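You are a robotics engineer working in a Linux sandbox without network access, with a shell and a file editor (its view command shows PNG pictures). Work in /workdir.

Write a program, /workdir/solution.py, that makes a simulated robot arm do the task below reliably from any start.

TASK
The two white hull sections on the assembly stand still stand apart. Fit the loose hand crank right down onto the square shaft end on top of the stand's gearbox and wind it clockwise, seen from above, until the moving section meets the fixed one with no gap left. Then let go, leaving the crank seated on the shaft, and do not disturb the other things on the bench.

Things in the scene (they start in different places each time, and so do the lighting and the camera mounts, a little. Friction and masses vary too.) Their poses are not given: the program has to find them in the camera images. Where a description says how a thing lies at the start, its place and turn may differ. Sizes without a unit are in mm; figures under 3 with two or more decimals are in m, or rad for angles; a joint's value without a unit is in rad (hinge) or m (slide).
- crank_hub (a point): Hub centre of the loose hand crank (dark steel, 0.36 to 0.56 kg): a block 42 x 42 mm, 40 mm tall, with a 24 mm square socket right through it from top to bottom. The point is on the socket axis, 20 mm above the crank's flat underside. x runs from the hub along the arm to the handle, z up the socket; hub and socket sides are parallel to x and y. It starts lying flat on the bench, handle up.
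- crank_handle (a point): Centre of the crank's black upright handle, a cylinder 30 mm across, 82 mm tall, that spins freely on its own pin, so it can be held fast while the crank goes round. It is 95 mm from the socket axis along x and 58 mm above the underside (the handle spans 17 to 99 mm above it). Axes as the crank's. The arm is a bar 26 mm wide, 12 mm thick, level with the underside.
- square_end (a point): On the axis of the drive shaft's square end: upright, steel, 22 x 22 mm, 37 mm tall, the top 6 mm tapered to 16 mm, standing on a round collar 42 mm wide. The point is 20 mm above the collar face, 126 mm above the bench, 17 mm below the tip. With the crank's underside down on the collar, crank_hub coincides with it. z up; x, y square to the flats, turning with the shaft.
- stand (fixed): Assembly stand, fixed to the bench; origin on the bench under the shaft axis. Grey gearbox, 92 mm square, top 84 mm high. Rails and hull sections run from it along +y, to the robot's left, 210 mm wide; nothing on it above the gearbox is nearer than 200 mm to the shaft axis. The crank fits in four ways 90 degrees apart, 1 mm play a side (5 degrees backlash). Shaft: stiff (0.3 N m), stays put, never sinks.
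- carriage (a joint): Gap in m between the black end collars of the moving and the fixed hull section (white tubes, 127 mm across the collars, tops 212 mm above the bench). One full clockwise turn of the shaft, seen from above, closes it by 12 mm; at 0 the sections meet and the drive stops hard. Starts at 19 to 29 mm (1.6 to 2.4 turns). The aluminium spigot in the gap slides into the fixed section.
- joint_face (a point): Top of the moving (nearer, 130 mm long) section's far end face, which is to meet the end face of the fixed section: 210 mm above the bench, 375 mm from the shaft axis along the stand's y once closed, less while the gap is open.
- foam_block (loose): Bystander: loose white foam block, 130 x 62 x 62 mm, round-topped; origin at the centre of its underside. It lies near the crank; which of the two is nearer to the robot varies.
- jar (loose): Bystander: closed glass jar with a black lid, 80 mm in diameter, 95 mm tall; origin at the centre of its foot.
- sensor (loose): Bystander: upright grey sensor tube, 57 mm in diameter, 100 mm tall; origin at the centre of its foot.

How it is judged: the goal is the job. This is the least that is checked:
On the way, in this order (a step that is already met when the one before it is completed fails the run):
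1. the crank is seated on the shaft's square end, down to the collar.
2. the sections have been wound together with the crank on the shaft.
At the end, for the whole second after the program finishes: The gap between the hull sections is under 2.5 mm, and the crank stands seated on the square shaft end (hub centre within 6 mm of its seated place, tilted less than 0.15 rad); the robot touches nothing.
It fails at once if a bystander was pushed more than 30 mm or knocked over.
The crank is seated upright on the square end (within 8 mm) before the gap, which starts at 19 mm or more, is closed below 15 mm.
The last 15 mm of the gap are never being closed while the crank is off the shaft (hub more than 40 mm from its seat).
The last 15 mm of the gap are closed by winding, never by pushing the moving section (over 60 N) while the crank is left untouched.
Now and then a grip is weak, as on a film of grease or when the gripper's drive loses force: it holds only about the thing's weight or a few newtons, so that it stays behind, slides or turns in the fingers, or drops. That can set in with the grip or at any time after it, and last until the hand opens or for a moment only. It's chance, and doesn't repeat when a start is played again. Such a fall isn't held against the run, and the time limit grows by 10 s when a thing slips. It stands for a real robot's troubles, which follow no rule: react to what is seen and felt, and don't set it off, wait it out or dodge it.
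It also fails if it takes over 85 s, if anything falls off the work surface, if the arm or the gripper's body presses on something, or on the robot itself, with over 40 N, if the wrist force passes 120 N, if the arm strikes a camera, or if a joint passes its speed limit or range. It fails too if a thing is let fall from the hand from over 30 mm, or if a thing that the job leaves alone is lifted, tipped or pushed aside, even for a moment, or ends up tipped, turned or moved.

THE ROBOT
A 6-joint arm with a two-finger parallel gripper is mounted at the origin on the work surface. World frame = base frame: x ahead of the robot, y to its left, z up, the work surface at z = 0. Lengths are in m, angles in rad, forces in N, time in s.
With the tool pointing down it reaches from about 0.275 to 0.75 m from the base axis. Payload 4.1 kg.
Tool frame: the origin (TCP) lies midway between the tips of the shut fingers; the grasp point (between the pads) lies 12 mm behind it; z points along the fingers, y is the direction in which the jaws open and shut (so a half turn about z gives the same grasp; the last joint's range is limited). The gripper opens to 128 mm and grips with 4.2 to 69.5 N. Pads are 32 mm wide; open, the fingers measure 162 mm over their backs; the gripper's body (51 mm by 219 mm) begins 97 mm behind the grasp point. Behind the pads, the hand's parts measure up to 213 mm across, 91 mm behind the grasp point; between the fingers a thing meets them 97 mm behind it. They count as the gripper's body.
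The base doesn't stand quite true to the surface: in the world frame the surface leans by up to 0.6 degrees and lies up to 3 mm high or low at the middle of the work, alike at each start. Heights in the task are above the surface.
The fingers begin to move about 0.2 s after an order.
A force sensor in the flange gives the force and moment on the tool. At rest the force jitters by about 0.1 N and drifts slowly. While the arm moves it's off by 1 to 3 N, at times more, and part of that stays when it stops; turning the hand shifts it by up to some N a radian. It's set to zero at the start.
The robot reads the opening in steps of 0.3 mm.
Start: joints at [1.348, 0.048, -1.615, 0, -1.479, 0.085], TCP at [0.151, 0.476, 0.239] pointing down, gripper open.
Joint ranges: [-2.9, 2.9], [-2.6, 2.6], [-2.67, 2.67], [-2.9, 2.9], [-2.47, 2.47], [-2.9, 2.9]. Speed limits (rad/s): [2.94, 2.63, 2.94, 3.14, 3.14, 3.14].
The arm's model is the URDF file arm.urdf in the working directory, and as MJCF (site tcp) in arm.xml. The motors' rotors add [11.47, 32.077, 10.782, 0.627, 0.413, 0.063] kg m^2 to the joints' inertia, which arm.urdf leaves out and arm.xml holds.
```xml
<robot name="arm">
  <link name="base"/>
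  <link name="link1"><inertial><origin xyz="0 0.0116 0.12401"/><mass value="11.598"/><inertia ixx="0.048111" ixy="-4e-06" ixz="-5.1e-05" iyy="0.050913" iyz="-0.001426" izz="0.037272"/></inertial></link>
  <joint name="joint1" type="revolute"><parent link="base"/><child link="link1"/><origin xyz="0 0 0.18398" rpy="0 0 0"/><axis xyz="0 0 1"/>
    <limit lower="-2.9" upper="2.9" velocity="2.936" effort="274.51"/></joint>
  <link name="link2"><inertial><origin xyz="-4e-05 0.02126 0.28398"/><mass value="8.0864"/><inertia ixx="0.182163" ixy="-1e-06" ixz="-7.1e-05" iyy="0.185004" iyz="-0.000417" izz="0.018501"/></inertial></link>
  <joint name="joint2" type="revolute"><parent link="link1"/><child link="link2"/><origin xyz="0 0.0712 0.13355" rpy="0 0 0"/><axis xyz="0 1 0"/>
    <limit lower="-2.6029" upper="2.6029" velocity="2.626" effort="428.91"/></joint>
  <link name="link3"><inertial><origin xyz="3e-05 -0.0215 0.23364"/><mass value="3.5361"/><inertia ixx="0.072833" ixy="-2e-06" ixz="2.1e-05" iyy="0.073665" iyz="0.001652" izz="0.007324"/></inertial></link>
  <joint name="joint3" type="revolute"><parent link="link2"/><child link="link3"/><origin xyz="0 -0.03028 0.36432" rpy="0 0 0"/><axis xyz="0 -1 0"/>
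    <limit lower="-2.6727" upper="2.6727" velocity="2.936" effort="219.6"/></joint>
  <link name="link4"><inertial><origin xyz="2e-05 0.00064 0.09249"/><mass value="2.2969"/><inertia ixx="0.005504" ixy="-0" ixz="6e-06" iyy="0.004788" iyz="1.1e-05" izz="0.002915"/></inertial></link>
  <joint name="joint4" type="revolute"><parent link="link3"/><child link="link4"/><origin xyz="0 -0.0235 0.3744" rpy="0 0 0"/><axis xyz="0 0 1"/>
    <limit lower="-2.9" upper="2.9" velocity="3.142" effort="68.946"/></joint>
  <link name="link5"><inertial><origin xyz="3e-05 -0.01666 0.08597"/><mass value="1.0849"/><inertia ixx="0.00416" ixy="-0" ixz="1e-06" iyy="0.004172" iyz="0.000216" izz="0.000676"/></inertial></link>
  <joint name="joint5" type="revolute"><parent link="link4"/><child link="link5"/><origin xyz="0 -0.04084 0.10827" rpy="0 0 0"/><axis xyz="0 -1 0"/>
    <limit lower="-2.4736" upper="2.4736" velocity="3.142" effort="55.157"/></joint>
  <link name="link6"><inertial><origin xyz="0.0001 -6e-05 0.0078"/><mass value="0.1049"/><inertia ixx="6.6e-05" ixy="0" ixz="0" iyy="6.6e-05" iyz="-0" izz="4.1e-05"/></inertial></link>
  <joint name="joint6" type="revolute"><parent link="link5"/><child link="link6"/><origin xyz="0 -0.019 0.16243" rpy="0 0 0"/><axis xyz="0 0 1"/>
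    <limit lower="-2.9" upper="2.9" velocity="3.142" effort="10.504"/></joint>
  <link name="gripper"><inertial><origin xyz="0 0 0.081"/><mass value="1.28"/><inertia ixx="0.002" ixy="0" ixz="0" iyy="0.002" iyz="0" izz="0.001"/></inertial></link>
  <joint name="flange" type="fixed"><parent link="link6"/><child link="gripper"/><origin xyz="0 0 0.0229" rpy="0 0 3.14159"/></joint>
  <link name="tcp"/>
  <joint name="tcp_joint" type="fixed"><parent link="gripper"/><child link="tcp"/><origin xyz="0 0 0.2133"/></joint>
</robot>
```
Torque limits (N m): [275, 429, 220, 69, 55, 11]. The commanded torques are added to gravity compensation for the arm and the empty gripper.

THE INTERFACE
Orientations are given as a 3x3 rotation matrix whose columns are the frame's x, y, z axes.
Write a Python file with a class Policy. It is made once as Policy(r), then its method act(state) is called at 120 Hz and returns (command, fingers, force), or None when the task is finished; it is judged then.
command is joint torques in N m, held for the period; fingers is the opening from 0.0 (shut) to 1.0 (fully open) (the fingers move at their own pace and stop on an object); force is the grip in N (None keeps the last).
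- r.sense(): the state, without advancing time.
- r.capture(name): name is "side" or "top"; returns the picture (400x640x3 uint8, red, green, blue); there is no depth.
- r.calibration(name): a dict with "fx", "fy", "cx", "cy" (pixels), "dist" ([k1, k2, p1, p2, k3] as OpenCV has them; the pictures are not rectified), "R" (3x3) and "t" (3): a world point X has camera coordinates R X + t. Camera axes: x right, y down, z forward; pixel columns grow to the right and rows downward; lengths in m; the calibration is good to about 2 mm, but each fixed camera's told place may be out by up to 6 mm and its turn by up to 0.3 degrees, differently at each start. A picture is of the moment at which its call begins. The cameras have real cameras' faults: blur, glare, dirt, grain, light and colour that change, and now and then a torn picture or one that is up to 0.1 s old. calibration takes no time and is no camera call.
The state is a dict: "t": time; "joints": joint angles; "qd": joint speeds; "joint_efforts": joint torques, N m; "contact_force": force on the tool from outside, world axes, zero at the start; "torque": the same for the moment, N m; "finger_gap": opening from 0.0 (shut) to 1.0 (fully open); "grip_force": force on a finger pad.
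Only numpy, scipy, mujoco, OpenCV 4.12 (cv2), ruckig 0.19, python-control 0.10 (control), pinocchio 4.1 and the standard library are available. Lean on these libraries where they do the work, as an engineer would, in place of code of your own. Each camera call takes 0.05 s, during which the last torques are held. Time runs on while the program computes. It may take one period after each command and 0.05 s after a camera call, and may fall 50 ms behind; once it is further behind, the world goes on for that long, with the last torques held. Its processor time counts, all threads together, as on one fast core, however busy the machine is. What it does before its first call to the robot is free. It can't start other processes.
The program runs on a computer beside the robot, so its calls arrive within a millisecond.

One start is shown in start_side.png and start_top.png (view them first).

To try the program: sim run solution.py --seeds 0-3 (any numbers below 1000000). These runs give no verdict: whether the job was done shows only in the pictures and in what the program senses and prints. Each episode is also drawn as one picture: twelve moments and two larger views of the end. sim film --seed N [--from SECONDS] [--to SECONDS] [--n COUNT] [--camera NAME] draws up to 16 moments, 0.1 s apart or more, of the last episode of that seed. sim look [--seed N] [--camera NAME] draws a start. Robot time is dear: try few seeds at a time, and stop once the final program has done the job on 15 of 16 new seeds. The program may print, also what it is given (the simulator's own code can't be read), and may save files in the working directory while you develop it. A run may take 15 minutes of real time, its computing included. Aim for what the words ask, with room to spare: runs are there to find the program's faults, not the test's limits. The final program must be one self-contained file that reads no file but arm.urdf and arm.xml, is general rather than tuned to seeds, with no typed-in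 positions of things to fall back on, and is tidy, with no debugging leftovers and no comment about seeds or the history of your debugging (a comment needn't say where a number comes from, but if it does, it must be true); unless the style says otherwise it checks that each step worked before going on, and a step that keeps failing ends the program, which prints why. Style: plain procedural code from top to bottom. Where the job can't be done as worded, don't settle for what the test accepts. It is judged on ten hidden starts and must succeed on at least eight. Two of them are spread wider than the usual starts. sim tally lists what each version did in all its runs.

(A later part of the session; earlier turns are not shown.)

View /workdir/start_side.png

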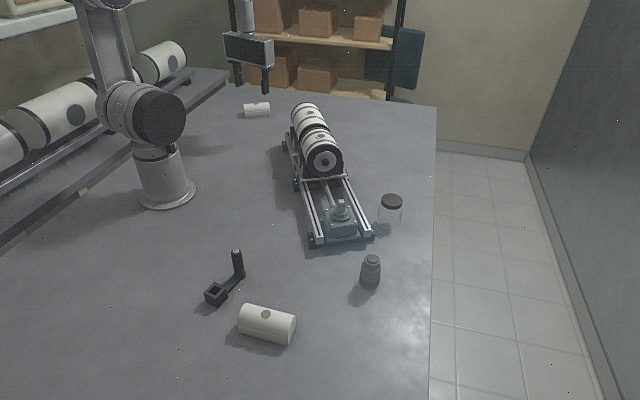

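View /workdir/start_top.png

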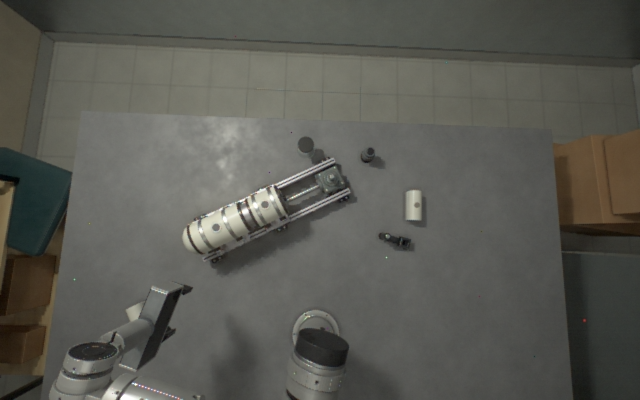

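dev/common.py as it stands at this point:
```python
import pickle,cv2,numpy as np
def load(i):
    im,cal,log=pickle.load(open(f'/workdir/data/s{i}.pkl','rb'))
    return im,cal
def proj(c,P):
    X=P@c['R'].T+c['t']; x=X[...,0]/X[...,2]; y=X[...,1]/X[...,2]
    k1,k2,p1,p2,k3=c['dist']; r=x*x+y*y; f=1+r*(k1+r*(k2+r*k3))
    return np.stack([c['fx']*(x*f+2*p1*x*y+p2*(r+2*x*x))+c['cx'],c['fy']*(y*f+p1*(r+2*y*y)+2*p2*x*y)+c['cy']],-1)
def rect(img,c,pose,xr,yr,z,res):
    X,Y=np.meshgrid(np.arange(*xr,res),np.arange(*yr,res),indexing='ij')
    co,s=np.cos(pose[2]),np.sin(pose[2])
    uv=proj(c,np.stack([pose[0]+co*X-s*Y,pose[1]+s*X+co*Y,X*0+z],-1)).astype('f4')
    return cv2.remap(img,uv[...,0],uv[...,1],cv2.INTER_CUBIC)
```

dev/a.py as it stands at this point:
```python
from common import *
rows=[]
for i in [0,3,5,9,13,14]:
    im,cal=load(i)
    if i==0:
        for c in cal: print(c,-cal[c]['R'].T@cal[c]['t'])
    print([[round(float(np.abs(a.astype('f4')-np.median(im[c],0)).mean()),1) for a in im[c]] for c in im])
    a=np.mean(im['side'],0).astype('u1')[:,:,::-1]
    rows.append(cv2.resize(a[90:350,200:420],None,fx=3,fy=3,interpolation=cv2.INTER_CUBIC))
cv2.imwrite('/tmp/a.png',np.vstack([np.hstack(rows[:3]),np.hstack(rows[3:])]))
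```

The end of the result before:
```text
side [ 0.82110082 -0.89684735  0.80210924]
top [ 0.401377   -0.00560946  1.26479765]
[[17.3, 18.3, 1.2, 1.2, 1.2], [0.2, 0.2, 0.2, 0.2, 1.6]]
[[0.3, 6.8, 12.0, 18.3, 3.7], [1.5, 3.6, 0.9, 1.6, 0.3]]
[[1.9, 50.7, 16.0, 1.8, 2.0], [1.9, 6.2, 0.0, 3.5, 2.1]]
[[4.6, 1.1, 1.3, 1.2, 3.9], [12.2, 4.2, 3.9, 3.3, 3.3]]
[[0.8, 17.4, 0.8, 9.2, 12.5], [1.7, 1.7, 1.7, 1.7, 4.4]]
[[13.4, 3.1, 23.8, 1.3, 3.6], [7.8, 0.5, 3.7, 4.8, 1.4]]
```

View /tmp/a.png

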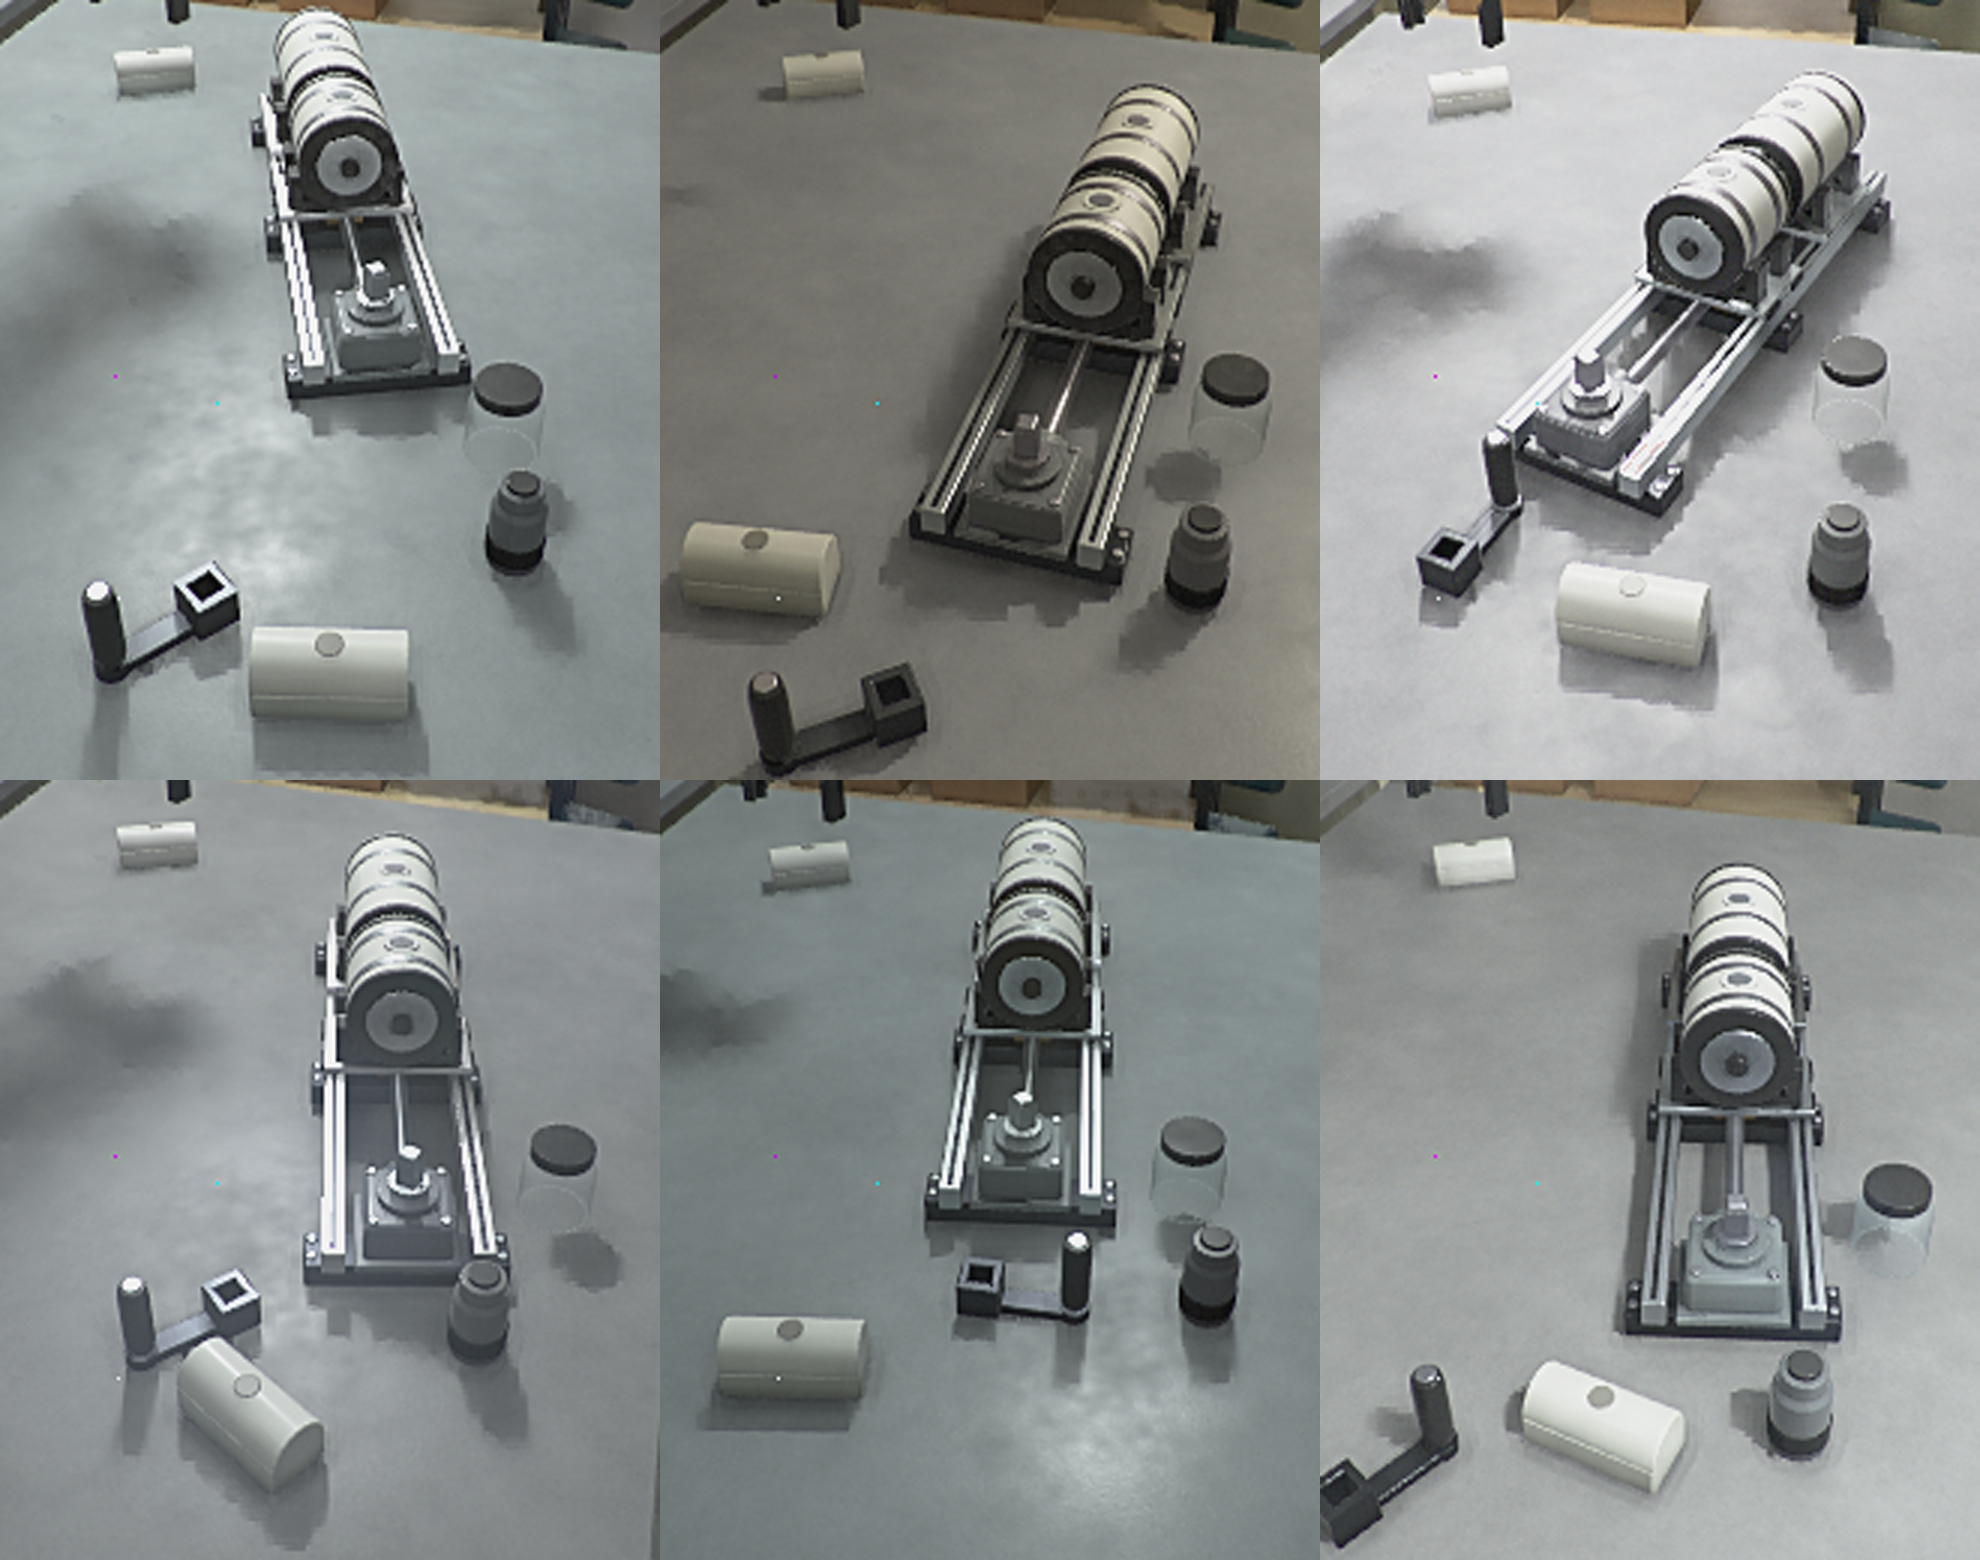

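```bash
cd /workdir/dev; cat > b.py <<'E'
from common import *
from scipy.optimize import minimize
import matplotlib; matplotlib.use('Agg'); import matplotlib.pyplot as plt
def gray(ims):
    g=[np.log(i.astype('f4').mean(2)+8) for i in ims]; m=np.mean([x.mean() for x in g])
    return np.median([x-x.mean()+m for x in g],0).astype('f4')
D=[load(i) for i in range(16)]
G=[{c:gray(im[c]) for c in im} for im,cal in D]
hp=lambda g:g-cv2.GaussianBlur(g,(0,0),5)
im,cal=D[14]
fig,ax=plt.subplots(3,1,figsize=(16,18))
for a,(c,z) in zip(ax,[('top',.045),('side',.045),('top',.084)]):
    a.imshow(rect(G[14][c],cal[c],(0,0,0),(.35,.75),(-.35,.6),z,.001),cmap='gray',extent=(-350,600,750,350)); a.set_xticks(range(-350,600,50))
plt.tight_layout();plt.savefig('/tmp/a.png')
E
python b.py
```

View /tmp/a.png

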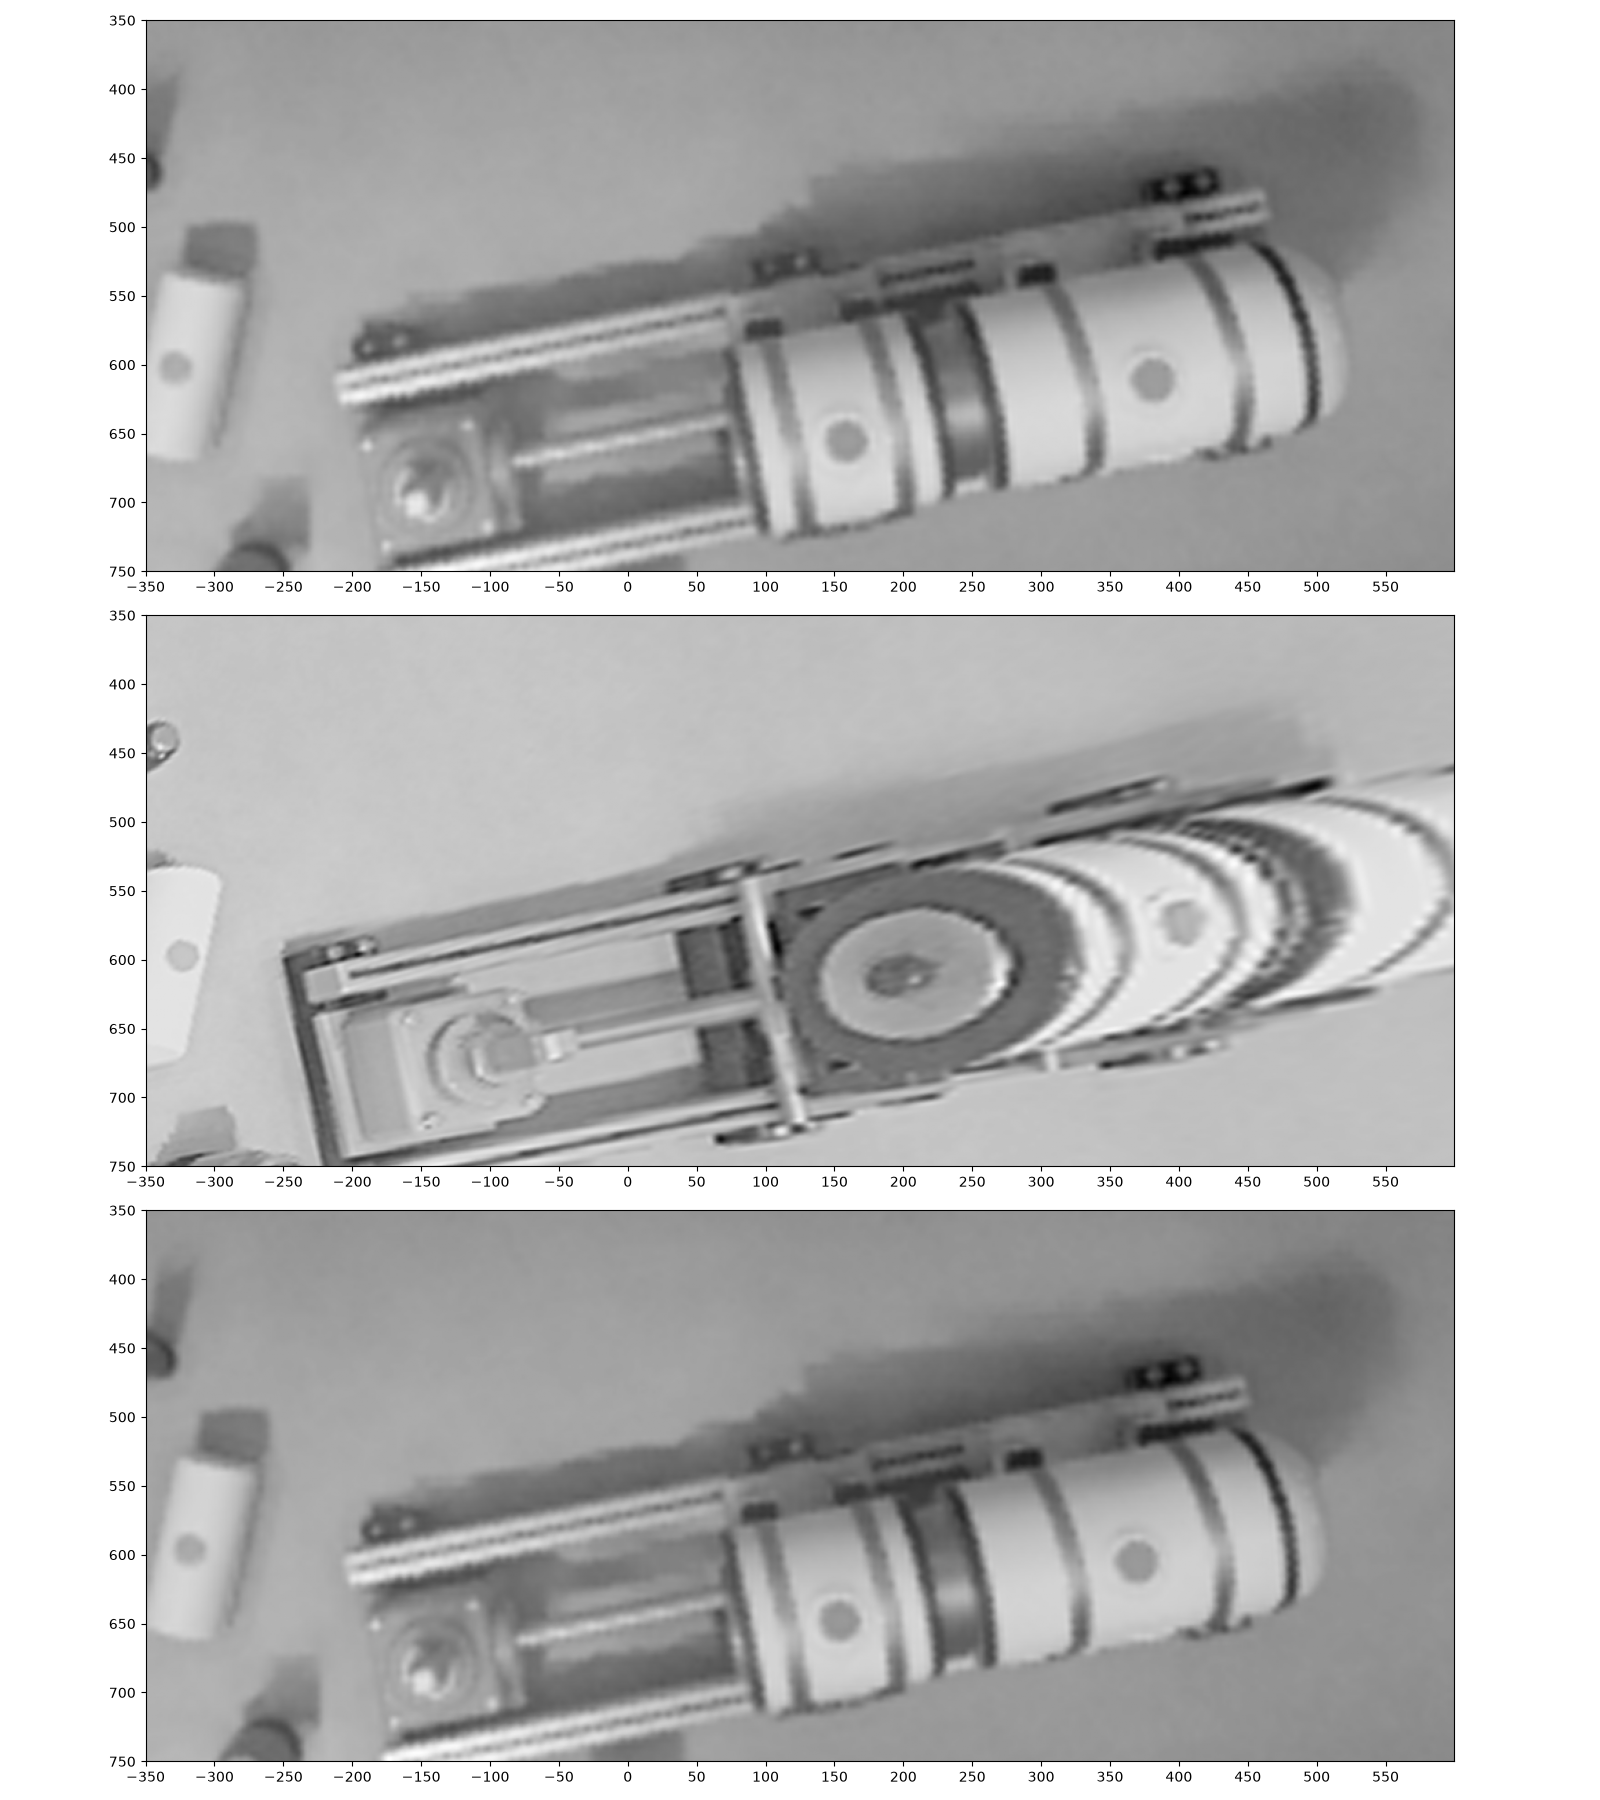

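```bash
cd /workdir/dev; cat >> common.py <<'E'
def gray(ims):
    g=[np.log(i.astype('f4').mean(2)+8) for i in ims]; m=np.mean([x.mean() for x in g])
    return np.median([x-x.mean()+m for x in g],0).astype('f4')
E
cat > b.py <<'E'
from common import *
from scipy.optimize import minimize
import matplotlib; matplotlib.use('Agg'); import matplotlib.pyplot as plt
D=[load(i) for i in range(16)]
G=[{c:gray(im[c]) for c in im} for im,cal in D]
hp=lambda g:g-cv2.GaussianBlur(g,(0,0),4)
H=[{c:hp(g[c]) for c in g} for g in G]
p0=np.array([.677,-.141,.205]); Z=.05
def ncc(a,b): a=a-a.mean();b=b-b.mean();return (a*b).sum()/np.sqrt((a*a).sum()*(b*b).sum())
R=lambda i,c,p,res=.003:rect(H[i][c],D[i][1][c],p,(-.11,.11),(-.09,.2),Z,res)
T=R(14,'top',p0); P={}
for i in range(16):
    best=(-1,)
    for yaw in np.arange(-.7,.7,.03):
        big=rect(H[i]['top'],D[i][1]['top'],(.55,-.1,yaw),(-.4,.4),(-.4,.5),Z,.003)
        m=cv2.matchTemplate(big,T,cv2.TM_CCOEFF_NORMED); a,b=np.unravel_index(m.argmax(),m.shape)
        x,y=-.4+a*.003+.11,-.4+b*.003+.09
        if m.max()>best[0]: best=(m.max(),np.array([.55+np.cos(yaw)*x-np.sin(yaw)*y,-.1+np.sin(yaw)*x+np.cos(yaw)*y,yaw]))
    P[i,'top']=best[1];P[i,'side']=best[1].copy()
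for c in ['top','side']:
  T=R(14,c,p0)
  for it in range(3):
    for i in range(16):
        p=P[i,c]
        if it==0: p=max((p+[a,b,0] for a in np.arange(-.015,.016,.003) for b in np.arange(-.015,.016,.003)),key=lambda q:ncc(R(i,c,q),T))
        r=minimize(lambda d:-ncc(R(i,c,p+d*[.001,.001,.005]),T),np.zeros(3),method='Nelder-Mead',options=dict(initial_simplex=np.vstack([np.zeros(3),2*np.eye(3)])))
        P[i,c]=p+r.x*[.001,.001,.005]
    T=np.mean([R(i,c,P[i,c]) for i in range(16)],0)
for i in range(16): print(i,P[i,'top'].round(3),((P[i,'side']-P[i,'top'])*1000).round(1))
pickle.dump(P,open('P.pkl','wb'))
fig,ax=plt.subplots(2,3,figsize=(20,13)); 
for a,(c,z) in zip(ax.flat,[('top',.05),('top',.084),('top',.143),('side',.05),('side',.084),('side',.143)]):
    a.imshow(np.mean([rect(G[i][c],D[i][1][c],P[i,c],(-.12,.12),(-.12,.12),z,.0005) for i in range(16)],0),cmap='gray',extent=(-120,120,120,-120)); a.set_xticks(range(-120,120,20));a.set_yticks(range(-120,120,10))
plt.tight_layout();plt.savefig('/tmp/a.png')
fig,ax=plt.subplots(3,1,figsize=(18,18)); 
for a,(c,z) in zip(ax.flat,[('top',.05),('top',.21),('side',.21)]):
    a.imshow(np.mean([rect(G[i][c],D[i][1][c],P[i,c],(-.12,.12),(-.12,.66),z,.0005) for i in range(16)],0),cmap='gray',extent=(-120,660,120,-120)); a.set_xticks(range(-120,660,20));a.set_yticks(range(-120,120,20))
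plt.tight_layout();plt.savefig('/tmp/b.png')
E
python b.py
```

View /tmp/a.png

View /tmp/b.png

```text
0 [0.599 0.073 0.4  ] [-4.9  4.9  2.5]
1 [ 0.458  0.097 -0.014] [ 6.9 -4.6 -2.7]
2 [ 0.512 -0.12   0.154] [ 2.3 11.5  3.6]
3 [ 0.624 -0.16  -0.023] [ 2.4  9.1 -1.2]
4 [ 0.57  -0.041  0.064] [-0.7  2.1  8.9]
5 [ 0.503 -0.066 -0.282] [-2.3 14.3 12.4]
6 [ 0.592 -0.15  -0.232] [ 6.2 17.9 -2.9]
7 [0.668 0.013 0.234] [-3.9  9.8  1.2]
8 [ 0.444 -0.08  -0.151] [-0.7 10.6  3.2]
9 [ 0.682 -0.073  0.285] [-12.   11.2   8.1]
10 [ 0.443  0.112 -0.214] [-9.6 20.2  5.8]
11 [ 0.528 -0.151  0.078] [ 5.7 12.   6.1]
12 [ 0.44  -0.004 -0.379] [-5.1 11.1  8.4]
13 [0.6   0.021 0.192] [-12.5   4.6   0.6]
14 [ 0.677 -0.141  0.205] [ 0.1 -0.6 -0.4]
15 [ 0.639 -0.065  0.046] [-1.1  6.5 -1.7]
```

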